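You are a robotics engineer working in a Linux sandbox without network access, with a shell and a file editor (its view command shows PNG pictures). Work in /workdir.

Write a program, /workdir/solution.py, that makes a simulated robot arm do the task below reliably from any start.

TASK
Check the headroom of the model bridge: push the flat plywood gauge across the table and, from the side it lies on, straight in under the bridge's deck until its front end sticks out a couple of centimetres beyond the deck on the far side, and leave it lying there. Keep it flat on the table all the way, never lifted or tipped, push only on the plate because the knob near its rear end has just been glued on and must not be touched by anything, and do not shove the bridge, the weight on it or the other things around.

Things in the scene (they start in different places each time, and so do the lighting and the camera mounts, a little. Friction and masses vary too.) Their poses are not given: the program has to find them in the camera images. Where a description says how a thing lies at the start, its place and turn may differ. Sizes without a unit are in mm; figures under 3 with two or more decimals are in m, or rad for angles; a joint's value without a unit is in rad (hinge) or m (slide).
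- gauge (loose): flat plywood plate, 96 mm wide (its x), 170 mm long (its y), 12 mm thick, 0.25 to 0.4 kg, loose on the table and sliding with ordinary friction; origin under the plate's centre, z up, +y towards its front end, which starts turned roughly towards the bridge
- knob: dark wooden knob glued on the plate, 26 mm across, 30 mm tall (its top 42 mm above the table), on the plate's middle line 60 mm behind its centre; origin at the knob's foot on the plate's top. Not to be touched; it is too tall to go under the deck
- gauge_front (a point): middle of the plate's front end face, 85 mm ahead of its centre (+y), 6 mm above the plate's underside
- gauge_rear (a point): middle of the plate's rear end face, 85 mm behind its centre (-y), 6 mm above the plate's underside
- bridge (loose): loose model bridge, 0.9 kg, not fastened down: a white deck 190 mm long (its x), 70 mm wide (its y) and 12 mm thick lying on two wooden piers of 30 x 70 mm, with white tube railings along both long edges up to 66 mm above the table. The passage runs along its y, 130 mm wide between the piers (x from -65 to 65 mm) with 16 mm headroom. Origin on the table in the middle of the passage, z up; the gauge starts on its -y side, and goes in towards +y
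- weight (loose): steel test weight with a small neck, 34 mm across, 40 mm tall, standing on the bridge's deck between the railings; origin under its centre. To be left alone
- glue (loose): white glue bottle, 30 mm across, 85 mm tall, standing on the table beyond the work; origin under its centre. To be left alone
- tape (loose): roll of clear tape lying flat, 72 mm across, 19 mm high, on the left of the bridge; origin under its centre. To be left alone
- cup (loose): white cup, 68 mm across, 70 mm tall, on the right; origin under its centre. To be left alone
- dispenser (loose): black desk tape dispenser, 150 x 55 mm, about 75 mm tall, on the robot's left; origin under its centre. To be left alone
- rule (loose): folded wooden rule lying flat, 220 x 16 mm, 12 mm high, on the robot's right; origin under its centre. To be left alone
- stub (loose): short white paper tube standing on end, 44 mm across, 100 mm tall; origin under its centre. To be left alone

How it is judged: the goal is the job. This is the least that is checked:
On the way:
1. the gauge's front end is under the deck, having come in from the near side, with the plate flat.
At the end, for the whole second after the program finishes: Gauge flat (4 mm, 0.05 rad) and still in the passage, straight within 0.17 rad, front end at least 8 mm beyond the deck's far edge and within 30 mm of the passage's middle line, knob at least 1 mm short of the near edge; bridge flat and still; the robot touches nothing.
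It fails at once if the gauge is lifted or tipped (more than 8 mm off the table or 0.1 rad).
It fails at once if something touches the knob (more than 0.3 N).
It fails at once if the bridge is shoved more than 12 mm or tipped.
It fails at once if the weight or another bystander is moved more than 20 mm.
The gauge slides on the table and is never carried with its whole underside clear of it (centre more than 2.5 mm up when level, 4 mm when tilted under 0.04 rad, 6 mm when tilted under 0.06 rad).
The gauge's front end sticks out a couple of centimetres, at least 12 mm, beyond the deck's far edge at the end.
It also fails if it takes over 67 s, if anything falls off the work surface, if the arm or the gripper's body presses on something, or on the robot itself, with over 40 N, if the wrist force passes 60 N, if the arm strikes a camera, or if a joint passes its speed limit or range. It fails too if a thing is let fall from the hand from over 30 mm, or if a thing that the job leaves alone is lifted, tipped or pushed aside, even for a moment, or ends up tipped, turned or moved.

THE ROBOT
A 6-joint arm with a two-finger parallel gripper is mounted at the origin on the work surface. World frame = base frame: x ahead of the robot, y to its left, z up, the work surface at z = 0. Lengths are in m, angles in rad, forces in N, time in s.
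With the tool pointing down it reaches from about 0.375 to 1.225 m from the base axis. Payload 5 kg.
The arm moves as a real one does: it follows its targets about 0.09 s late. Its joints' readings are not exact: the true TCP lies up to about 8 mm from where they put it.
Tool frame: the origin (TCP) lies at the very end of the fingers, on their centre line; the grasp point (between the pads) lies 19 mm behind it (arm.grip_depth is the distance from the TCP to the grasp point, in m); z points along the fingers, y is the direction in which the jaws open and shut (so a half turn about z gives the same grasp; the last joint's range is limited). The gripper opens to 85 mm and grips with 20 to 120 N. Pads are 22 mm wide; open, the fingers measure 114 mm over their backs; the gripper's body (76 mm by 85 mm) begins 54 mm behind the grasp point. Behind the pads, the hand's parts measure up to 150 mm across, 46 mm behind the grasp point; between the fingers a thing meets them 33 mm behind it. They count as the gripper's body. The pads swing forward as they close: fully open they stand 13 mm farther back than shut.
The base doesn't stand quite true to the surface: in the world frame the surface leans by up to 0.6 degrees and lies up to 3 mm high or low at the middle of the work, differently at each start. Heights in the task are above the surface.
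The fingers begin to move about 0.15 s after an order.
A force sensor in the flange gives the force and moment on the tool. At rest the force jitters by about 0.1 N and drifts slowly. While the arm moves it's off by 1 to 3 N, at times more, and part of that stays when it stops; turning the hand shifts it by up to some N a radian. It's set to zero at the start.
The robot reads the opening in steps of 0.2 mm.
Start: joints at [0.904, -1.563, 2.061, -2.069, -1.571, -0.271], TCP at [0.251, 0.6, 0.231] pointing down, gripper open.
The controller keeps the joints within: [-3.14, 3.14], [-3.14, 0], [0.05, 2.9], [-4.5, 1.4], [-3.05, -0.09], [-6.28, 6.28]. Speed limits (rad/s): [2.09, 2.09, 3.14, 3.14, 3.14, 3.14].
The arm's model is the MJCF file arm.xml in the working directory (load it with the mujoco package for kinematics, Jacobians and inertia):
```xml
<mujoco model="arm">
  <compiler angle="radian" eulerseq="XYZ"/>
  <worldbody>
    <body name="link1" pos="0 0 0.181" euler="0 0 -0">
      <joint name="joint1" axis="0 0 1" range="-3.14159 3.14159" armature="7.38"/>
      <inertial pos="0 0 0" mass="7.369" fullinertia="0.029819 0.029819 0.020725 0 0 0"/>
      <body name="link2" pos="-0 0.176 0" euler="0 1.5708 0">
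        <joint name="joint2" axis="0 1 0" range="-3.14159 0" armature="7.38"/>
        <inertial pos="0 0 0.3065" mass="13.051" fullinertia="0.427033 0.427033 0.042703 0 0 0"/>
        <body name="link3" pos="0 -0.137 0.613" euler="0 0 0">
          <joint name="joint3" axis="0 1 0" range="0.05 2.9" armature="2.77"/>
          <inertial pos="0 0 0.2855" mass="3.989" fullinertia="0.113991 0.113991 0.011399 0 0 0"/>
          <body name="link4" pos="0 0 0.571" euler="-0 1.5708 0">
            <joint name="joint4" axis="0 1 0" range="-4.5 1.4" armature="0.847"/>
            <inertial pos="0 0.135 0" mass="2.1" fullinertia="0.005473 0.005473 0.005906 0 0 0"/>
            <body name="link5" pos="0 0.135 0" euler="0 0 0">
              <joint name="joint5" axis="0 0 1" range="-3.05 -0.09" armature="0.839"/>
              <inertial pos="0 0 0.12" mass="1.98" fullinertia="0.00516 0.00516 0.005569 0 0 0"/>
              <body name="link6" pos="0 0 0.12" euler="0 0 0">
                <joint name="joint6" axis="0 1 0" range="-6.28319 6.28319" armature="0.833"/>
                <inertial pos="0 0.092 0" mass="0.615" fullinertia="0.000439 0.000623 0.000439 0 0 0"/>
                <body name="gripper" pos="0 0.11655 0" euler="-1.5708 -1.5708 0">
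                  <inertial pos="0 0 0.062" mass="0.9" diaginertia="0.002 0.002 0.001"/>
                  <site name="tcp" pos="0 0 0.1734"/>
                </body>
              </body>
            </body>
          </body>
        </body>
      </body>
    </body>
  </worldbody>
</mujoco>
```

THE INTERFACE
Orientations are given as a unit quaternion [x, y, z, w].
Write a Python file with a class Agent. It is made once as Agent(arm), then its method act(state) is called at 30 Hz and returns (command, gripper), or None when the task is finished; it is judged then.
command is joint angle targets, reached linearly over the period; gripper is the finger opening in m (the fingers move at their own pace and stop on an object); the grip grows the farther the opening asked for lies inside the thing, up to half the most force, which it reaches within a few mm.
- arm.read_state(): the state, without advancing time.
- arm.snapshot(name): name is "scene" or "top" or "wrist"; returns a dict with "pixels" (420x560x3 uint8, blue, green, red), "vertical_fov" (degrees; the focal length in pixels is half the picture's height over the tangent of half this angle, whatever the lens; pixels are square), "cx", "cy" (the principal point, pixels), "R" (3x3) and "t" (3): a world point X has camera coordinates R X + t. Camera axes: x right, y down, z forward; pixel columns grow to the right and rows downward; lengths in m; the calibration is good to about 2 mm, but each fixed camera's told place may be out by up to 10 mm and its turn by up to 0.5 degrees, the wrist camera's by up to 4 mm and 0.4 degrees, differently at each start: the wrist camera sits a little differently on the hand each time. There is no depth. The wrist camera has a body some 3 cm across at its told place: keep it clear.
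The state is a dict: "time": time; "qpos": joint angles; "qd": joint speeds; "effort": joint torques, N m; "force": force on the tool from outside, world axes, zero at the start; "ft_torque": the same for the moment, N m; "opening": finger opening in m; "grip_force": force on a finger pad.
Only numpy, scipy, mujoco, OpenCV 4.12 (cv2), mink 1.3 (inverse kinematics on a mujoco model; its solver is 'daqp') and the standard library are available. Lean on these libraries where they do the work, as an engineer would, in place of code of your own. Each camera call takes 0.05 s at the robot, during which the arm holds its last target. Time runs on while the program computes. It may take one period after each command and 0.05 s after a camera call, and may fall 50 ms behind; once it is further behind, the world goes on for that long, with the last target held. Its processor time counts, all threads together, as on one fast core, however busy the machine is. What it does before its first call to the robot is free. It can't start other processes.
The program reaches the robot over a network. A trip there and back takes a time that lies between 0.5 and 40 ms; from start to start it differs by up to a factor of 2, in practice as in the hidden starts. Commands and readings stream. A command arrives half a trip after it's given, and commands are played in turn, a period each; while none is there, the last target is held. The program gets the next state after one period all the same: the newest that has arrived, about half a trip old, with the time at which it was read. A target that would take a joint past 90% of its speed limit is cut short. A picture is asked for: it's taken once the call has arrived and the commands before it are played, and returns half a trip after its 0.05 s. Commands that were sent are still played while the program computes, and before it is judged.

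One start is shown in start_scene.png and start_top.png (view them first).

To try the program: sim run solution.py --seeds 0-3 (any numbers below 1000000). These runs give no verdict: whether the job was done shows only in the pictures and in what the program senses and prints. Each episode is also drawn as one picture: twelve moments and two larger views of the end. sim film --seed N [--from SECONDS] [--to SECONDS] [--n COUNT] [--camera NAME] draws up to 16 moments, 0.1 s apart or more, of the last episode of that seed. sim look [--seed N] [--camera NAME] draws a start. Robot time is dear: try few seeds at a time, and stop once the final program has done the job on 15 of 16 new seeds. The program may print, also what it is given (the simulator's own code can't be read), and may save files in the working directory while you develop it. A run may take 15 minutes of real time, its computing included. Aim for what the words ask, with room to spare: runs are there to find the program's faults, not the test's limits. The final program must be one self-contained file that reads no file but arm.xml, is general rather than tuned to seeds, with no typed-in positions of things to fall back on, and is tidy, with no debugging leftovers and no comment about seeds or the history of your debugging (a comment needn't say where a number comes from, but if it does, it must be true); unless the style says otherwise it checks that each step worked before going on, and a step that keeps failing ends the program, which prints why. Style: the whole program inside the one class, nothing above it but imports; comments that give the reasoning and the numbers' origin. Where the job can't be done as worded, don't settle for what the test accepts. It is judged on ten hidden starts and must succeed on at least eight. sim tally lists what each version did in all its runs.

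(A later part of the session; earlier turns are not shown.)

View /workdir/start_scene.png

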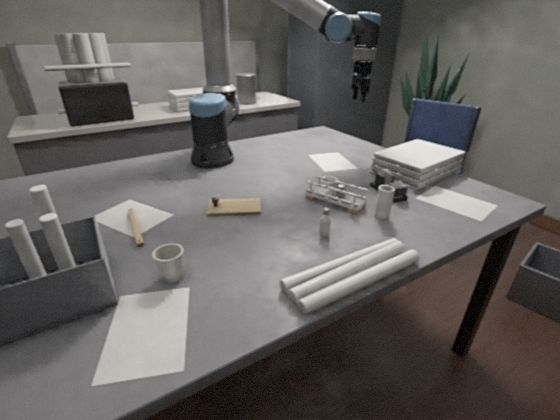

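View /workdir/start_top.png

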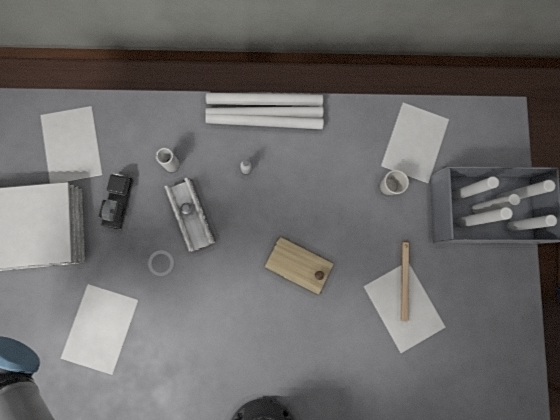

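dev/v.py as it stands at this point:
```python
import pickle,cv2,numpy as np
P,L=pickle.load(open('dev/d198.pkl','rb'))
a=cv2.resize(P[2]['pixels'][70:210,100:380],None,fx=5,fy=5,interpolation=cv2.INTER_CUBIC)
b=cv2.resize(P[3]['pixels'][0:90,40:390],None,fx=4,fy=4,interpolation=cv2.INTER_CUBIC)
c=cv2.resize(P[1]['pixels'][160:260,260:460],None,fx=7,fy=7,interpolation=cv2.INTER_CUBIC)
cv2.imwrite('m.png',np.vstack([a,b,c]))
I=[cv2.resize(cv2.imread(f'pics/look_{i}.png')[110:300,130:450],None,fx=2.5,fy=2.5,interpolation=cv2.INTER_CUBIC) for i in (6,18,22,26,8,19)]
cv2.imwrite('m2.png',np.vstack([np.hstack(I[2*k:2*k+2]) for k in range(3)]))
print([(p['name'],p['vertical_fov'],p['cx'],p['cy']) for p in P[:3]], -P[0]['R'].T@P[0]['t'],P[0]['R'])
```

```bash
cd /workdir; cat > solution.py <<'E'
import cv2
import mink
import mujoco
import numpy as np
from scipy.ndimage import map_coordinates
from scipy.optimize import least_squares


class Agent:
    """Pushes the gauge under the bridge with the tips of the two spread fingers.

    Two fingertips against one face of the plate make a line contact, and for gentle enough
    arcs the plate then moves as if fixed to the hand. The top camera finds things roughly
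    and maps the bystanders, the wrist camera measures the bridge and the plate, and a planner
    strings arcs together (on any face) until a push on the rear face can steer the plate in.

    Places on the table are complex numbers x + iy, and a pose is (place, heading). Planning is
    done in the passage frame: origin in the middle of the passage, real axis the way in.
    """

    # Sizes from the task, as half sizes where they are named so.
    HALF_LENGTH, HALF_WIDTH, THICKNESS = 0.085, 0.048, 0.012
    KNOB_BEHIND = 0.060
    DECK_HALF_SPAN, DECK_HALF_WIDTH, DECK_TOP = 0.095, 0.035, 0.028
    HALF_PASSAGE = 0.065
    PAD_HALF_WIDTH = 0.011
    RAIL_HEIGHT = 0.062    # axis of the top rails: tubes about 8 mm thick that end at 66 mm
    MIN_REACH = 0.378      # the arm reaches in to about 0.375

    # "A couple of centimetres"; it leaves the knob 40 mm short of the deck.
    STICK_OUT = 0.022
    GOAL = DECK_HALF_WIDTH + STICK_OUT - HALF_LENGTH

    # The pushing direction relative to the plate's heading, and the plate's half size along
    # and across that direction, for the rear, right, left and front faces.
    REAR = 0
    FACE_TURN = np.array([0, np.pi / 2, -np.pi / 2, -np.pi])
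    FACE_DEPTH = np.array([HALF_LENGTH, HALF_WIDTH, HALF_WIDTH, HALF_LENGTH])
    FACE_BREADTH = np.array([HALF_WIDTH, HALF_LENGTH, HALF_LENGTH, HALF_WIDTH])

    OPENING = 0.064        # the pads land some 9 mm inside the rear corners, 19 mm beside the knob
    TRAVEL_HEIGHT = 0.135  # the tallest bystander is 100 mm, and heights may be 15 mm out
    LOOK_HEIGHT = 0.045    # close enough for a sharp look, with the tips still above the knob
    TIP_HEIGHT = 0.0045    # fingertips above the table: they cover 7.5 mm of the 12 mm edge
    STANDOFF = 0.009       # gap between pads and plate while the hand goes down or up
    STROKE = 0.05          # longest push between two looks

    # On the way in the plate is steered like a car whose axle lies ahead of its centre, so that
    # friction at the pads helps to turn it. In a trial it followed arcs of 9 rad/m this way.
    AXLE = 0.04
    MAX_CURVATURE = 6.5

    # Clearance maps cover a square around the passage.
    CELL, MAP_HALF = 0.002, 0.8
    MIN_CLEARANCE, GOOD_CLEARANCE = 0.008, 0.025

    RATE = 30
    TIME_LIMIT = 63.0      # of 67 s, to leave time for withdrawing

    def __init__(self, arm):
        self.arm = arm
        cv2.setNumThreads(1)
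        self.config = mink.Configuration(mujoco.MjModel.from_xml_path("arm.xml"))
        self.tcp_task = mink.FrameTask("tcp", "site", position_cost=1.0, orientation_cost=0.5)
        self.rng = np.random.default_rng(0)
        self.arcs = self.stable_arcs()
        self.state = None
        self.hand = None          # commanded x, y, z, yaw; the camera sits on the side yaw points to
        self.camera_shift = 0j    # error of the wrist camera's told place, in the hand's frame
        self.bridge = None        # world pose, heading the way in
        self.plate = None         # world pose, heading to the front end
        self.table_z = 0.0        # the table's height under the plate as the wrist camera sees it
        self.touch_z = None       # TCP height at which the tips touch the table, less table_z
        self.face = None          # the face the fingers are down at
        self.maps = None
        self.steps = self.run()

    def act(self, state):
        self.state = state
        joints = next(self.steps, None)
        return None if joints is None else (joints, self.OPENING)

    # ------------------------------------------------------------------ the job

    def run(self):
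        self.config.update(np.array(self.state["qpos"]))
        tcp = self.config.get_transform_frame_to_world("tcp", "site")
        axes = tcp.rotation().as_matrix()
        self.hand = np.r_[tcp.translation(), np.arctan2(axes[1, 0], axes[0, 0])]
        try:
            yield from self.survey()
            for _ in range(3):
                yield from self.bring_in()
                if (yield from self.inspect()):
                    return
            raise RuntimeError("the gauge still does not stick out far enough after three tries")
        except RuntimeError as error:
            print(f"Stopped at {self.state['time']:.1f} s: {error}")
            yield from self.withdraw()

    def survey(self):
        """Find the plate, the bridge and the bystanders, and calibrate the wrist camera."""
        top = self.picture("top")
        rough_plate = self.find_plate(top)
        rough_bridge = self.find_bridge(top, rough_plate)

        yield from self.hover(*rough_bridge)
        self.bridge = self.find_bridge(self.picture("wrist"), rough_plate, near=rough_bridge[0])
        # From straight above, an error in height doesn't shift the bridge sideways.
        yield from self.hover(*self.bridge)
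        bridge_yaw = self.hand[3]
        yield from self.measure_bridge()

        # The camera's mounting error turns with the hand and the plate does not, so two looks a
        # quarter turn apart give that error. The top camera's error is taken out first.
        self.plate = (rough_plate[0] + self.bridge[0] - rough_bridge[0], rough_plate[1])
        looks = []
        for turn in (np.pi / 2, 0):
            yield from self.hover(self.plate[0], self.plate[1] + turn)
            yield from self.measure_plate(search=0.008 if looks else 0.018)
            looks.append((self.plate[0], np.exp(1j * self.hand[3])))
        (place_a, turn_a), (place_b, turn_b) = looks
        self.camera_shift = (place_a - place_b) / (turn_b - turn_a)
        if abs(self.camera_shift) > 0.010:
            raise RuntimeError("two looks at the gauge disagree")
        self.plate = (place_b + self.camera_shift * turn_b, self.plate[1])
        self.bridge = (self.bridge[0] + self.camera_shift * np.exp(1j * bridge_yaw), self.bridge[1])
        self.maps = self.clearance_maps(top, rough_plate, rough_bridge)

    def bring_in(self):
        """Push until the plate is at the goal, planning afresh from what each push really did."""
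        while self.in_passage()[0].real < self.GOAL - 0.002:
            if self.state["time"] > self.TIME_LIMIT:
                raise RuntimeError("out of time")
            face, arc = self.plan()
            if face != self.face:
                yield from self.withdraw()
                yield from self.approach(face)
                if arc is None:
                    continue    # the closer look may have changed the verdict on going straight in
            yield from self.push(self.steering_stroke() if arc is None else self.arc_stroke(face, *arc))
        yield from self.withdraw()

    def inspect(self):
        """Look at the result from above the bridge. False if the plate has to go farther in."""
        before = self.bridge[0]
        yield from self.hover(*self.bridge)
        yield from self.measure_bridge()
        yield from self.measure_plate()
        place, heading = self.in_passage()
        front = place + self.HALF_LENGTH * np.exp(1j * heading)
        out = front.real - self.DECK_HALF_WIDTH
        print(f"At {self.state['time']:.1f} s the gauge sticks out {out * 1e3:.1f} mm, "
              f"{front.imag * 1e3:.1f} mm off the middle, turned {heading:.3f} rad; "
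              f"the bridge is within {abs(self.bridge[0] - before) * 1e3:.1f} mm of where it was.")
        return out > self.STICK_OUT - 0.005

    def approach(self, face):
        """Put the fingertips down just short of a face."""
        place, yaw = self.hand_at(self.plate, face, self.STANDOFF)
        yield from self.move(place, self.TRAVEL_HEIGHT, yaw)
        yield from self.move(place, self.table_z + self.LOOK_HEIGHT, yaw, speed=0.2, guarded=True)
        yield from self.measure_plate()
        place, yaw = self.hand_at(self.plate, face, self.STANDOFF)
        self.face = face
        if self.touch_z is None:
            yield from self.touch_table(place, yaw)
        yield from self.move(place, self.push_height(), yaw, speed=0.1, guarded=True)
        yield from self.measure_plate()

    def touch_table(self, place, yaw):
        """Tie the camera's idea of height to the fingertips by feeling for the table once."""
        # The spread tips stand a few mm behind the TCP and the camera's height may be 4 mm out.
        yield from self.move(place, self.table_z + 0.004, yaw, speed=0.1, guarded=True)
        yield from self.hold(6)
        rest = self.state["force"][2]
        # The contact measured about 35 N/mm and the arm lags 0.1 s: 4 mm/s keeps it near 15 N.
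        speed = 0.004
        while self.state["force"][2] - rest < 3.0:
            if self.hand[2] < self.table_z - 0.016:
                raise RuntimeError("the fingertips did not find the table")
            yield self.command(self.hand - [0, 0, speed / self.RATE, 0])
        self.touch_z = self.hand[2] + 0.12 * speed - self.table_z
        yield self.command(self.hand + [0, 0, 0.001, 0])
        yield from self.hold(6)

    def push(self, stroke):
        """Take the plate along a list of world poses, and check that it came along."""
        places, yaws = self.hand_at(stroke, self.face)
        # Close what gap there is first, so that the arc starts with both pads on the plate.
        gap = (places[0] - complex(*self.hand[:2])) * np.exp(-1j * yaws[0])
        if gap.real > 0.003:
            yield from self.move(places[0], self.push_height(), yaws[0], speed=0.04, guarded=True)
        path = np.c_[places.real, places.imag, np.full(len(yaws), self.push_height()), yaws]
        # What is left between the hand and the path's start is blended out along the stroke.
        path += np.linspace(1, 0, len(path))[:, None] * (self.hand - path[0])
        # At 0.08 m/s a sliding plate stops within about 1 mm.
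        yield from self.follow(path, speed=0.08, guarded=True)
        self.plate = (stroke[0][-1], stroke[1][-1])
        yield from self.measure_plate()

    def withdraw(self):
        """Back off before rising, so that the pads cannot drag the plate's edge up."""
        place, yaw = complex(*self.hand[:2]), self.hand[3]
        if self.face is not None:
            place -= self.STANDOFF * np.exp(1j * yaw)
            yield from self.move(place, self.hand[2], yaw, speed=0.06)
            yield from self.hold(2)
            self.face = None
        if self.hand[2] < self.TRAVEL_HEIGHT:
            yield from self.move(place, self.TRAVEL_HEIGHT, yaw, speed=0.3)
            yield from self.hold(2)

    def push_height(self):
        return self.table_z + self.touch_z + self.TIP_HEIGHT

    # ------------------------------------------------------------------ arm motion

    def command(self, hand):
        """Joint targets for the hand pointing straight down at x, y, z, yaw."""
        c, s = np.cos(hand[3]), np.sin(hand[3])
        rotation = mink.SO3.from_matrix(np.array([[c, s, 0], [s, -c, 0], [0, 0, -1.0]]))
        self.tcp_task.set_target(mink.SE3.from_rotation_and_translation(rotation, hand[:3]))
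        for _ in range(2):
            step = mink.solve_ik(self.config, [self.tcp_task], 1.0, "daqp", damping=1e-9)
            self.config.integrate_inplace(step, 1.0)
        self.hand = hand
        return self.config.q.copy()

    def hold(self, periods):
        for _ in range(periods):
            yield self.config.q.copy()

    def follow(self, path, speed, guarded):
        """Run through evenly spaced hand poses, from rest to rest, at no more than `speed`."""
        steps = np.diff(path, axis=0)
        length = np.linalg.norm(steps[:, :3], axis=1).sum()
        # A cubic ramp peaks at 1.5 times its mean speed and accelerates at 6 L / T^2 (kept to
        # 1.5 m/s^2). Turning at 1.8 rad/s leaves the last joint room to undo the base's turn.
        duration = max(1.5 * length / speed, 1.5 * np.abs(steps[:, 3]).sum() / 1.8,
                       np.sqrt(6 * length / 1.5), 0.2)
        rest = np.array(self.state["force"])
        for u in np.linspace(0, 1, int(np.ceil(duration * self.RATE)) + 1)[1:]:
            # Sliding the plate takes about 2 N and the moving sensor is off by some 3 N.
            if guarded and np.linalg.norm(self.state["force"] - rest) > 12.0:
                raise RuntimeError("the hand met something unexpected")
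            at = u * u * (3 - 2 * u) * len(steps)
            index = min(int(at), len(steps) - 1)
            yield self.command(path[index] + (at - index) * steps[index])

    def move(self, place, z, yaw, speed=0.45, guarded=False):
        yield from self.follow(np.array([self.hand, [place.real, place.imag, z, yaw]]), speed, guarded)

    def hover(self, place, yaw):
        """Hold the camera over a place. It sits 67 mm ahead of the TCP and looks back a little,
        so with the TCP 50 mm short a whole plate is in view, clear of the fingers."""
        yield from self.move(place - 0.05 * np.exp(1j * yaw), self.TRAVEL_HEIGHT, yaw)
        yield from self.hold(6)

    # ------------------------------------------------------------------ planning

    def in_passage(self):
        origin, heading = self.bridge
        return (self.plate[0] - origin) * np.exp(-1j * heading), self.plate[1] - heading

    def in_world(self, pose):
        origin, heading = self.bridge
        return origin + pose[0] * np.exp(1j * heading), pose[1] + heading

    def hand_at(self, plate, face, gap=0.0):
        """The hand's pose at the middle of a face of the plate."""
        yaw = plate[1] + self.FACE_TURN[face]
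        return plate[0] - (self.FACE_DEPTH[face] + self.PAD_HALF_WIDTH + gap) * np.exp(1j * yaw), yaw

    def stable_arcs(self):
        """Random arcs (face, drift, curvature) along which the plate stays on both pads.

        Per unit of advance the plate's centre drifts sideways by `drift` and it turns by
        `curvature`. With the table's friction at the four corners, the hardest case for turning,
        the push needed must act well between the pads (which are 32 mm out) and lean no more
        than a friction coefficient of 0.3 allows.
        """
        count = 20000
        face = self.rng.integers(0, 4, count)
        drift = self.rng.uniform(-0.35, 0.35, count)
        curvature = self.rng.uniform(-12, 12, count)
        depth, breadth = self.FACE_DEPTH[face], self.FACE_BREADTH[face]
        corners = np.array([a * depth + 1j * b * breadth for a in (-1, 1) for b in (-1, 1)])
        sliding = 1 + 1j * drift + 1j * curvature * corners
        friction = sliding / np.abs(sliding)
        force = friction.sum(0)
        moment = ((corners + depth).conj() * friction).imag.sum(0)    # about the face's middle
        stable = (np.abs(moment) < 0.025 * force.real) & (np.abs(force.imag) < 0.3 * force.real)
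        return face[stable], drift[stable], curvature[stable]

    def along_arc(self, pose, face, drift, curvature, length):
        turn = curvature * length
        chord = length * np.sinc(turn / (2 * np.pi)) * (1 + 1j * drift)
        return pose[0] + chord * np.exp(1j * (pose[1] + self.FACE_TURN[face] + turn / 2)), pose[1] + turn

    def entry_curvatures(self, pose):
        """Curvature at both ends of the cubic that takes the axle onto the passage's middle line
        by the time the front end is at the deck. From there on it aims 70 mm ahead."""
        axle = pose[0] + self.AXLE * np.exp(1j * pose[1])
        run = np.maximum(self.AXLE - self.HALF_LENGTH - self.DECK_HALF_WIDTH - axle.real, 0.07)
        heading = np.clip(pose[1], -1.2, 1.2)
        offset, slope = 6 * axle.imag / run ** 2, 2 * np.tan(heading) / run
        return -(offset + 2 * slope) * np.cos(heading) ** 3, offset + slope

    def steer_in(self, pose, step, count):
        """The poses of a plate steered towards the goal from its rear face; it stops there."""
        poses = [pose]
        for _ in range(count):
            length = np.clip(self.GOAL - pose[0].real, 0, step)
            curvature = np.clip(self.entry_curvatures(pose)[0], -self.MAX_CURVATURE, self.MAX_CURVATURE)
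            pose = self.along_arc(pose, self.REAR, -self.AXLE * curvature, curvature, length)
            poses.append(pose)
            if np.all(length < 1e-4):
                break
        return np.array([p[0] for p in poses]), np.array([p[1] for p in poses])

    def steering_stroke(self):
        pose = self.in_passage()
        left = self.GOAL - pose[0].real
        length = left / np.ceil(left / self.STROKE)
        return self.in_world(self.steer_in(pose, length / 10, 10))

    def arc_stroke(self, face, drift, curvature, length):
        return self.along_arc(self.plate, face, drift, curvature, np.linspace(0, length, 30))

    def clearance(self, kind, pose):
        """Least distance from the outline of the "plate", "tips" or "hand" to what it can hit."""
        field, outline = self.maps[kind]
        points = np.asarray(pose[0])[..., None] + np.exp(1j * np.asarray(pose[1]))[..., None] * outline
        cells = (points + self.MAP_HALF * (1 + 1j)) / self.CELL + (0.5 + 0.5j)
        rows, columns = (np.clip(c.astype(int), 0, len(field) - 1) for c in (cells.imag, cells.real))
        return field[rows, columns].min(-1)

    def push_cost(self, poses, face):
        """Penalty, in seconds, for the tight spots of pushes (steps x candidates); inf if too tight."""
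        down = self.hand_at((poses[0][:1], poses[1][:1]), face, self.STANDOFF)
        hand = tuple(np.concatenate(part) for part in zip(down, self.hand_at(poses, face)))
        # A plate that already lies close to something may move, but no closer.
        credit = max(0.0, self.MIN_CLEARANCE + self.CELL - self.clearance("plate", self.in_passage()))
        room = np.array([self.clearance("plate", poses).min(0) + credit,
                         self.clearance("tips", hand).min(0),
                         self.clearance("hand", hand).min(0)])
        tightness = np.maximum(self.GOOD_CLEARANCE - room, 0) / (self.GOOD_CLEARANCE - self.MIN_CLEARANCE)
        reachable = np.abs(self.in_world(hand)[0]).min(0) > self.MIN_REACH
        return np.where(reachable & (tightness.max(0) <= 1), 10 * (tightness ** 3).sum(0), np.inf)

    def finish_cost(self, pose):
        """Cost, in seconds, of steering plates in from these poses; inf where that would fail."""
        places, headings = self.steer_in(pose, 0.012, 70)
        arrived = ((places[-1].real > self.GOAL - 0.002) & (np.abs(places[-1].imag) < 0.008)
                   & (np.abs(headings[-1]) < 0.07))
        length = np.abs(np.diff(places, axis=0)).sum(0)
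        return np.where(arrived, self.push_cost((places, headings), self.REAR) + length / 0.04, np.inf)

    def plan(self):
        """The next push as (face, arc), with arc None for steering in from the rear face."""
        place, heading = self.in_passage()
        direct = self.finish_cost((np.array([place]), np.array([heading])))[0]
        if self.face == self.REAR and np.isfinite(direct):
            return self.REAR, None
        best_cost, best = direct + self.change_cost(self.face, self.REAR), (self.REAR, None)
        for pushes, samples in ((1, 30000), (2, 150000), (3, 200000)):
            # Three arcs take the longest to search, and only awkward starts need them.
            if pushes < 3 or best_cost > 35:
                cost, push = self.best_plan(pushes, samples, best_cost)
                if cost < best_cost:
                    best_cost, best = cost, push
        if not np.isfinite(best_cost):
            raise RuntimeError("found no way to push the gauge in without touching other things")
        return best

    def change_cost(self, face, next_face):
        """Going round to another face takes about 5 s."""
        return np.where(face == next_face, 0.0, 5.0)

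    def best_plan(self, pushes, samples, cost_to_beat):
        """Cost and first push of the best of many random plans of `pushes` arcs and a way in."""
        picks = self.rng.integers(0, len(self.arcs[0]), (pushes, samples))
        arcs = [column[picks] for column in self.arcs]
        arcs.append(0.01 + 0.24 * self.rng.random((pushes, samples)) ** 1.5)
        poses = [tuple(np.full(samples, value) for value in self.in_passage())]
        cost, face = np.zeros(samples), self.face
        for arc in zip(*arcs):
            poses.append(self.along_arc(poses[-1], *arc))
            cost += self.change_cost(face, arc[0]) + 1.0 + arc[3] / 0.05
            face = arc[0]

        # Keep plans whose way in needs only part of the steering, leaving the rest for errors.
        place, heading = poses[-1]
        effort = np.abs(self.entry_curvatures(poses[-1])).max(0)
        cost += self.change_cost(face, self.REAR) + 0.4 * effort
        bound = cost + np.abs(self.GOAL - place) / 0.04
        keep = np.flatnonzero((effort < 0.7 * self.MAX_CURVATURE) & (np.abs(heading) < 0.9)
                              & (place.real < self.GOAL - 0.02) & (bound < cost_to_beat))
        # Half of those checked are the quickest and half are any, as the quick may all be blocked.
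        order = keep[np.argsort(bound[keep])]
        keep = np.r_[order[:300], self.rng.permutation(order[300:])[:300]]
        for (place, heading), arc in zip(poses, zip(*arcs)):
            face, drift, curvature, length = (column[keep] for column in arc)
            lengths = np.linspace(0, 1, 14)[:, None] * length
            cost[keep] += self.push_cost(
                self.along_arc((place[keep], heading[keep]), face, drift, curvature, lengths), face)
            keep = keep[np.isfinite(cost[keep])]
        if not len(keep):
            return np.inf, None
        total = cost[keep] + self.finish_cost((poses[-1][0][keep], poses[-1][1][keep]))
        face, *arc = (column[0, keep[total.argmin()]] for column in arcs)
        return total.min(), (face, arc)

    # ------------------------------------------------------------------ pictures

    def picture(self, name):
        """A camera's pixels with its 3x4 projection matrix."""
        shot = self.arm.snapshot(name)
        rotation, translation = np.array(shot["R"]), np.array(shot["t"])
        if name == "wrist":
            shift = self.camera_shift * np.exp(1j * self.hand[3])
            translation = translation - rotation @ [shift.real, shift.imag, 0]
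        focal = shot["pixels"].shape[0] / 2 / np.tan(np.radians(shot["vertical_fov"]) / 2)
        lens = np.array([[focal, 0, shot["cx"]], [0, focal, shot["cy"]], [0, 0, 1]])
        return shot["pixels"].astype(np.float32), lens @ np.c_[rotation, translation]

    def plan_view(self, image, projection, z, corner, cell, size, turn=0.0):
        """The image laid onto the plane at height z: pixel (row, column) shows the place
        corner + cell * (column + i row), the axes being turned by `turn`."""
        c, s = cell * np.cos(turn), cell * np.sin(turn)
        plane = np.array([[c, -s, corner.real], [s, c, corner.imag], [0, 0, z], [0, 0, 1]])
        return cv2.warpPerspective(image, projection @ plane, size,
                                   flags=cv2.INTER_LINEAR | cv2.WARP_INVERSE_MAP,
                                   borderMode=cv2.BORDER_REPLICATE)

    def project(self, projection, places, z):
        u, v, w = np.tensordot(projection, np.broadcast_arrays(places.real, places.imag, z, 1.0), 1)
        return u / w, v / w

    def woodiness(self, pixels):
        """Red over blue, relative to the grey table that fills most of any picture: about 0.2
        for plywood, in light or shade, and under 0.06 for the white things."""
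        blue, _, red = cv2.split(cv2.GaussianBlur(pixels, (0, 0), 0.8))
        warmth = (red - blue) / (red + blue + 20)
        return warmth - np.median(warmth[::4, ::4])

    def find_plate(self, top):
        """The plate's rough pose: the patch of wood of its size, with the dark knob at the rear."""
        pixels, projection = top
        corner, cell, size = 0.25 - 0.7j, 0.002, (400, 700)    # the table within easy reach
        wood, grey = (self.plan_view(image, projection, self.THICKNESS, corner, cell, size)
                      for image in (self.woodiness(pixels), pixels.mean(2)))
        # Opening by 30 mm removes the 16 mm rule.
        mask = cv2.morphologyEx((wood > 0.09).astype(np.uint8), cv2.MORPH_OPEN,
                                cv2.getStructuringElement(cv2.MORPH_ELLIPSE, (15, 15)))
        found = []
        for contour in cv2.findContours(mask, cv2.RETR_EXTERNAL, cv2.CHAIN_APPROX_SIMPLE)[0]:
            centre, sides, angle = cv2.minAreaRect(contour)
            misfit = (abs(max(sides) * cell - 2 * self.HALF_LENGTH)
                      + abs(min(sides) * cell - 2 * self.HALF_WIDTH))
            if misfit < 0.04:
                found.append((misfit, complex(*centre), np.radians(angle + 90 * (sides[1] > sides[0]))))
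        if not found:
            raise RuntimeError("the top camera does not show the gauge")
        _, centre, heading = min(found, key=lambda item: item[0])
        spots = centre + np.array([-1, 1]) * self.KNOB_BEHIND / cell * np.exp(1j * heading)
        rear, front = map_coordinates(cv2.blur(grey, (9, 9)), [spots.imag, spots.real], order=1)
        if rear > front:
            heading += np.pi
        return corner + cell * centre, self.nearest_angle(heading, self.hand[3])

    def nearest_angle(self, angle, reference):
        return reference + np.angle(np.exp(1j * (angle - reference)))

    def find_bridge(self, view, plate, near=None):
        """The bridge's rough pose, by matching a light deck between two lighter rails."""
        pixels, projection = view
        cell, half = 0.003, 40
        if near is None:
            corner, size = 0.2 - 0.55j, (290, 400)
        else:
            corner, size = near - 0.165 * (1 + 1j), (110, 110)
        # The log evens out the lighting, and the floor under it keeps black things from dominating.
        grey = pixels.mean(2)
        image = cv2.GaussianBlur(np.log(np.maximum(grey, 0.75 * np.median(grey))), (0, 0),
                                 0.5 if near is None else 1.5)
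        image = self.plan_view(image, projection, self.RAIL_HEIGHT, corner, cell, size)
        image -= cv2.GaussianBlur(image, (0, 0), 6)
        axis = np.arange(-half, half + 1) * cell
        best = (-1.0, None, None)
        # The gauge starts turned roughly towards the bridge: within 1.2 rad is ample.
        for heading in plate[1] + np.arange(-1.2, 1.2, 0.05):
            local = (axis[None] + 1j * axis[:, None]) * np.exp(-1j * heading)
            across, along = np.abs(local.real), np.abs(local.imag)
            deck = (across < self.DECK_HALF_WIDTH) & (along < self.DECK_HALF_SPAN)
            template = cv2.GaussianBlur((deck * np.where(across > 0.027, 1.0, 0.6)).astype(np.float32),
                                        (0, 0), 0.8)
            template -= cv2.GaussianBlur(template, (0, 0), 6)
            mask = ((across < self.DECK_HALF_WIDTH + 0.015) & (along < self.DECK_HALF_SPAN + 0.015))
            scores = cv2.matchTemplate(image, template, cv2.TM_CCORR_NORMED, mask=mask.astype(np.float32))
            _, score, _, (column, row) = cv2.minMaxLoc(np.nan_to_num(scores, posinf=0, neginf=0))
            if score > best[0]:
                best = (score, corner + cell * complex(column + half, row + half), heading)
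        self.dbg_score = best[0]
        if best[0] < 0.5:
            raise RuntimeError("the picture does not show the bridge")
        return best[1:]

    def box_edges(self, half_x, half_y, reach_x, reach_y):
        """Points every 3 mm along a rectangle's sides, out to `reach` from their middles, and
        the outward normals there."""
        xs, ys = (np.linspace(-r, r, int(2 * r / 0.003) + 1) for r in (reach_x, reach_y))
        points = np.r_[half_x + 1j * ys, -half_x + 1j * ys, xs + 1j * half_y, xs - 1j * half_y]
        return points, np.repeat([1, -1, 1j, -1j], [len(ys), len(ys), len(xs), len(xs)])

    def fit_edges(self, image, projection, usable, model, pose, search, min_step):
        """Fit a pose and the table's height to the places where the image drops going outwards.

        `model` is edge points, normals and heights; `usable(inner, outer)` vets each edge by the
        pixels on its two sides. Returns pose, height, and which points agree to within 1 mm.
        """
        points, normals, heights = model
        lens = np.linalg.inv(projection[:, :3])
        eye = -lens @ projection[:, 3]
        fit = np.array([pose[0].real, pose[0].imag, pose[1], self.table_z])
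        for reach in (search, max(search / 2, 0.003), 0.003):
            origin, turn, z = complex(*fit[:2]), np.exp(1j * fit[2]), fit[3] + heights
            offsets = np.arange(-reach, reach, 0.00025)
            lines = origin + turn * (points[:, None] + normals[:, None] * offsets)
            u, v = self.project(projection, lines, z[:, None])
            profiles = map_coordinates(image, [v, u], order=1, cval=np.nan)
            drops = np.nan_to_num(profiles[:, :-8] - profiles[:, 8:])    # over 2 mm
            # The centre of the peak, rather than its top, gives the edge to a fraction of a pixel.
            close = np.abs(np.arange(drops.shape[1]) - drops.argmax(1)[:, None]) <= 8
            weights = np.maximum(drops - 0.6 * drops.max(1, keepdims=True), 0) * close + 1e-9
            edges = points + normals * (weights @ offsets[4:-4] / weights.sum(1))
            at, inner, outer = (np.array(self.project(projection, origin + turn * (edges + side * normals), z))
                                for side in (0, -0.002, 0.002))
            seen = (drops.max(1) > min_step) & usable(inner, outer)
            if seen.sum() < 15:
                return pose, self.table_z, np.zeros(len(points), bool)
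            rays = lens @ np.r_[at, np.ones((1, len(points)))]

            def misfit(guess):
                x, y, _ = eye[:, None] + rays * (guess[3] + heights - eye[2]) / rays[2]
                local = (x + 1j * y - complex(*guess[:2])) * np.exp(-1j * guess[2])
                return ((local - points) * normals.conj()).real

            fit = least_squares(lambda guess: misfit(guess)[seen], fit, loss="cauchy",
                                f_scale=reach / 8, x_scale=[1, 1, 10, 1], max_nfev=20).x
        self.dbg = (at, seen, misfit(fit))
        return (complex(*fit[:2]), fit[2]), fit[3], seen & (np.abs(misfit(fit)) < 0.001)

    def sample(self, image, at):
        return map_coordinates(image, at[::-1], order=1)

    def measure_bridge(self):
        """Refine the bridge's pose from the outsides of the rails and the ends of the deck."""
        points, normals = self.box_edges(self.DECK_HALF_WIDTH, self.DECK_HALF_SPAN, 0.021, 0.087)
        heights = np.where(normals.imag == 0, self.RAIL_HEIGHT, self.DECK_TOP)
        for _ in range(3):
            pixels, projection = self.picture("wrist")
            # The blue channel: in it the rails also stand out against plywood.
            image = np.log(cv2.GaussianBlur(pixels[..., 0], (0, 0), 0.8) + 10)
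            pose, _, good = self.fit_edges(image, projection, lambda inner, outer: True,
                                           (points, normals, heights), self.bridge, 0.008, 0.05)
            if all(good[normals == side].mean() > 0.3 for side in (1, -1, 1j, -1j)):
                self.bridge = pose
                return
            yield from self.hold(5)
        raise RuntimeError("the wrist camera cannot make out the bridge's edges")

    def measure_plate(self, search=0.008):
        """Refine the plate's pose, and the table's height, from the outline of its top.

        The camera is always over the plate, so the plate's side faces are hidden.
        """
        points, normals = self.box_edges(self.HALF_LENGTH, self.HALF_WIDTH, 0.081, 0.045)
        model = (points, normals, np.full(len(points), self.THICKNESS))
        yield from self.hold(4)
        for _ in range(3):
            pixels, projection = self.picture("wrist")
            blue, _, red = cv2.split(cv2.GaussianBlur(pixels, (0, 0), 0.8))
            warmth = red - blue
            level = np.percentile(warmth[::4, ::4], 97)    # the plate fills well over 3 % of the view

            def usable(inner, outer):
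                # Plywood inside; outside neither plywood's reflection nor the black hand.
                return ((self.sample(warmth, inner) > 0.55 * level) & (self.sample(warmth, outer) < 0.4 * level)
                        & (self.sample(blue, outer) > 0.25 * self.sample(blue, inner)))

            pose, z, good = self.fit_edges(warmth, projection, usable, model, self.plate, search, 0.25 * level)
            # Two opposite edges give the height, and a third the place along them.
            front, rear, left, right = (good[normals == side].sum() >= 6 for side in (1, -1, 1j, -1j))
            if front + rear + left + right >= 3 and abs(z - self.table_z) < 0.02:
                self.plate, self.table_z = pose, z
                return
            search = 0.018
            yield from self.hold(5)
        raise RuntimeError("the gauge is not where it should be in the wrist camera's picture")

    def clearance_maps(self, top, plate, bridge):
        """For the plate, the fingertips and the hand: a distance field, in the passage frame, to
        what they must avoid, and their outline. `plate` and `bridge` are as seen from the top."""
        pixels, projection = top
        grey = cv2.GaussianBlur(pixels.mean(2), (0, 0), 0.7)
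        slope = np.hypot(cv2.Sobel(grey, cv2.CV_32F, 1, 0), cv2.Sobel(grey, cv2.CV_32F, 0, 1)) / 8 / (grey + 10)
        edges = (slope > 0.03).astype(np.uint8)

        # Sheets of paper are no obstacle: large smooth patches, lighter than the table around them.
        wide = cv2.medianBlur(grey.astype(np.uint8), 151)
        count, labels, stats, _ = cv2.connectedComponentsWithStats(1 - edges, connectivity=4)
        lighter = np.bincount(labels.ravel(), (grey / (wide + 1.0)).ravel()) / stats[:, cv2.CC_STAT_AREA]
        sheets = (stats[:, cv2.CC_STAT_AREA] > 500) & (lighter > 1.12) & (np.arange(count) > 0)
        paper = cv2.dilate(sheets[labels].astype(np.uint8), np.ones((9, 9))) > 0

        # Sharp marks that are lighter than the table, or black, are things. The other sharp marks
        # are shadows or the shaded side of a thing.
        shade = grey / (cv2.medianBlur(grey.astype(np.uint8), 51) + 1.0)
        wood = cv2.morphologyEx((self.woodiness(pixels) > 0.09).astype(np.uint8), cv2.MORPH_OPEN,
                                np.ones((3, 3)))
        marks = (edges > 0) & ~paper & (cv2.dilate(wood, np.ones((7, 7))) == 0)
        things = marks & ((shade > 1.1) | (shade < 0.4))

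        def cleaned(mask):
            _, labels, stats, _ = cv2.connectedComponentsWithStats(mask.astype(np.uint8))
            return (mask & (stats[labels, cv2.CC_STAT_AREA] >= 5)).astype(np.uint8)

        def blank(pose, half_x, half_y, height):
            """Mask of everything but a box standing on the table."""
            corners = pose[0] + np.exp(1j * pose[1]) * np.array(
                [a * half_x + 1j * b * half_y for a in (-1, 1) for b in (-1, 1)])
            u, v = self.project(projection, corners[None], np.array([[0.0], [height]]))
            hull = cv2.convexHull(np.c_[u.ravel(), v.ravel()].round().astype(np.int32))
            return cv2.fillConvexPoly(np.ones(grey.shape, np.uint8), hull, 0)

        others = (blank(plate, self.HALF_LENGTH + 0.012, self.HALF_WIDTH + 0.012, self.THICKNESS)
                  & blank(bridge, self.DECK_HALF_WIDTH + 0.012, self.DECK_HALF_SPAN + 0.012, self.RAIL_HEIGHT))
        # The knob's shadow, and the bridge's across the passage, are known to be shadows.
        unshaded = (blank(plate, self.HALF_LENGTH + 0.03, self.HALF_WIDTH + 0.012, self.THICKNESS)
                    & blank(bridge, self.DECK_HALF_WIDTH + 0.07, self.DECK_HALF_SPAN, 0.0))

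        # The top camera's error is taken out at the plate, where the tight spots are.
        size = round(2 * self.MAP_HALF / self.CELL) + 1
        corner = self.in_world((-self.MAP_HALF * (1 + 1j), 0))[0] + plate[0] - self.plate[0]

        def laid(mask, *heights):
            return np.any([self.plan_view(mask, projection, z, corner, self.CELL, (size, size), self.bridge[1])
                           for z in heights], axis=0)

        def distance(mask):
            return cv2.distanceTransform((~mask).astype(np.uint8), cv2.DIST_L2, 5) * self.CELL

        # How high a mark is isn't known, so it is laid down both at the table and half way up.
        standing = laid(cleaned(things & (others > 0)), 0.0, 0.04)
        # Doubtful marks never forbid a push, but passing over them costs as much as a tight spot.
        doubtful = distance(laid(cleaned(marks & (others & unshaded > 0)), 0.0)) + self.MIN_CLEARANCE + 0.001
        axis = np.abs(np.linspace(-self.MAP_HALF, self.MAP_HALF, size))
        deck = (axis[None] <= self.DECK_HALF_WIDTH) & (axis[:, None] <= self.DECK_HALF_SPAN)
        piers = deck & (axis[:, None] >= self.HALF_PASSAGE)
        low = np.minimum(distance(standing | piers | laid(wood & others, self.THICKNESS)), doubtful)
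        tall = np.minimum(distance(standing | deck), doubtful)

        def filled(half_x, half_y):
            xs, ys = (np.linspace(-h, h, int(np.ceil(2 * h / 0.025)) + 1) for h in (half_x, half_y))
            return (xs[None] + 1j * ys[:, None]).ravel()

        outline = self.box_edges(self.HALF_LENGTH, self.HALF_WIDTH, self.HALF_LENGTH, self.HALF_WIDTH)[0]
        corners = np.array([a * self.HALF_LENGTH + 1j * b * self.HALF_WIDTH for a in (-1, 1) for b in (-1, 1)])
        # The hand: finger links up to 150 mm across and about 40 mm thick, and the 76 x 85 mm body.
        return {"plate": (low, np.r_[corners, outline[2::4]]),
                "tips": (low, filled(self.PAD_HALF_WIDTH, self.OPENING / 2 + 0.010)),
                "hand": (tall, np.r_[filled(0.020, 0.072), filled(0.038, 0.043)])}
E
cat > dev/off.py <<'E'
import sys,pickle,cv2,numpy as np,time
sys.path.insert(0,'.')
from solution import Agent
np.set_printoptions(precision=4,suppress=True,linewidth=150)
P,L=pickle.load(open('dev/d198.pkl','rb'))
class Arm:
    def snapshot(s,n): return s.c
arm=Arm()
def load(i):
    a=Agent(arm);a.hand=np.array([.25,.6,.23,1.175]);a.state={'time':0}
    arm.c=dict(P[0],pixels=cv2.imread(f'pics/look_{i}.png'));top=a.picture('top')
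    a.plate=a.find_plate(top);a.bridge=a.find_bridge(top,a.plate);a.maps=a.clearance_maps(top,a.plate,a.bridge)
    return a,top
def sim(a,noise=0,draw=None):
    seq=[];T=0
    while a.in_passage()[0].real<a.GOAL-.002:
        t=time.process_time();f,arc=a.plan();T+=time.process_time()-t
        if f!=a.face: T+=5
        a.face=f
        st=a.steering_stroke() if arc is None else a.arc_stroke(f,*arc)
        T+=.5+1.5*np.abs(np.diff(a.hand_at(st,f)[0])).sum()/.08
        if draw: draw(st,f,arc)
        if arc is not None: seq.append(('RrlF'[f],round(arc[2],3)))
        a.plate=(st[0][-1]+noise*complex(*np.random.randn(2)),st[1][-1]+noise*6*np.random.randn())
        if T>80: raise RuntimeError('long')
    return seq,round(T,1)
if __name__=='__main__':
  ims=[]
  for i in [1,2,3,4,5,6]+list(range(8,32)):
    t=time.process_time();a,top=load(i);t=time.process_time()-t
    im=top[0].astype('u1');vv,uu=np.mgrid[:420,:560];H=np.linalg.inv(top[1][:,[0,1,3]]);w=np.tensordot(H,[uu,vv,uu*0+1],1);z=(w[0]+1j*w[1])/w[2]
    c=((z-a.bridge[0])*np.exp(-1j*a.bridge[1])+.8+.8j)/.002;D=a.maps['plate'][0][np.clip(c.imag.round().astype(int),0,800),np.clip(c.real.round().astype(int),0,800)]
    im[D<.0095]=im[D<.0095]*.5+(0,100,120);im[D<.001]=(0,0,255)
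    def draw(st,f,arc):
        h=a.hand_at(st,f)
        for pts,col in ((st[0][-1]+np.exp(1j*st[1][-1])*np.array([.085+.048j,.085-.048j,-.085-.048j,-.085+.048j]),(0,255,0) if arc is None else (255,255,0)),(h[0][0]+np.exp(1j*h[1][0])*np.array([.07j,-.07j]),(255,0,0))):
            cv2.polylines(im,[np.array(a.project(top[1],pts,0.)).T.round().astype('i4')],True,col)
    s=np.array(a.in_passage())
    try: r=sim(a,.0005,draw)
    except RuntimeError as e: r=e
    print(i,round(t,2),round(a.dbg_score,2),s,r);ims.append(im[90:350,100:500])
  cv2.imwrite('m.png',np.vstack([np.hstack(ims[5*k:5*k+5]) for k in range(6)]))
E
OMP_NUM_THREADS=1 python dev/off.py
```

View /workdir/m.png

```text
1 0.6 0.69 [ 0.0165-0.2271j -0.65  +0.j    ] ([], 0)
2 0.55 0.66 [ 0.1696-0.373j -0.6   +0.j   ] ([], 0)
3 0.56 0.66 [ 0.025-0.2753j -0.55 +0.j    ] ([], 0)
4 0.58 0.73 [-0.2757+0.014j  0.15  +0.j   ] ([], np.float64(13.2))
5 0.55 0.65 [ 0.0544-0.1828j -0.8   +0.j    ] ([], 0)
6 0.59 0.72 [-0.1683-0.0593j -0.2   +0.j    ] ([('r', np.float64(0.06))], np.float64(15.8))
8 0.56 0.63 [-0.3918+0.1545j  0.15  +0.j    ] ([('l', np.float64(0.155))], np.float64(24.1))
9 0.56 0.71 [-0.2346+0.1125j -0.65  +0.j    ] ([('R', np.float64(0.178))], np.float64(11.4))
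10 0.57 0.64 [-0.3516+0.1097j  0.05  +0.j    ] ([('l', np.float64(0.109))], np.float64(21.4))
11 0.53 0.7 [ 0.1302-0.3533j -0.    +0.j    ] ([], 0)
12 0.58 0.69 [-0.216+0.0863j -0.3  +0.j    ] ([('F', np.float64(0.08))], np.float64(22.3))
13 0.58 0.79 [-0.2013+0.0179j -0.15  +0.j    ] ([], np.float64(10.4))
14 0.61 0.65 [ 0.0718-0.1912j -0.7   +0.j    ] ([], 0)
15 0.6 0.77 [-0.1978+0.1832j  0.3   +0.j    ] found no way to push the gauge in without touching other things
16 0.58 0.76 [-0.3844+0.0859j -0.4   +0.j    ] ([('r', np.float64(0.039))], np.float64(22.9))
17 0.64 0.77 [-0.1773-0.1243j  0.75  +0.j    ] ([('r', np.float64(0.13))], np.float64(18.8))
18 0.56 0.64 [ 0.1596-0.2389j -0.4   +0.j    ] ([], 0)
19 0.57 0.72 [-0.2681-0.0049j  0.15  +0.j    ] ([], np.float64(12.2))
20 0.59 0.76 [-0.2704-0.1491j  0.1   +0.j    ] ([('r', np.float64(0.154))], np.float64(20.2))
21 0.57 0.74 [-0.1473+0.0796j  0.1   +0.j    ] ([('l', np.float64(0.077))], np.float64(16.1))
22 0.59 0.64 [ 0.0561-0.3309j -1.05  +0.j    ] ([], 0)
23 0.58 0.62 [ 0.1505-0.3515j -0.55  +0.j    ] ([], 0)
24 0.7 0.75 [-0.2568+0.0338j -0.2   +0.j    ] ([], np.float64(12.1))
25 0.66 0.7 [-0.1534+0.1059j -0.05  +0.j    ] ([('l', np.float64(0.105))], np.float64(16.3))
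26 0.66 0.79 [-0.3799-0.0095j -0.    +0.j    ] ([('r', np.float64(0.028))], np.float64(21.5))
27 0.77 0.78 [-0.1734+0.0771j -0.    +0.j    ] ([('l', np.float64(0.081)), ('R', np.float64(0.033))], np.float64(17.6))
28 0.6 0.76 [-0.4037-0.0698j -0.35  +0.j    ] ([], np.float64(18.3))
29 0.65 0.79 [-0.3492-0.0253j -0.1   +0.j    ] ([], np.float64(15.0))
30 0.6 0.61 [ 0.0002-0.1886j -0.6   +0.j    ] ([], 0)
31 0.57 0.79 [-0.1812+0.1487j -0.4   +0.j    ] ([('l', np.float64(0.145))], np.float64(18.2))
```

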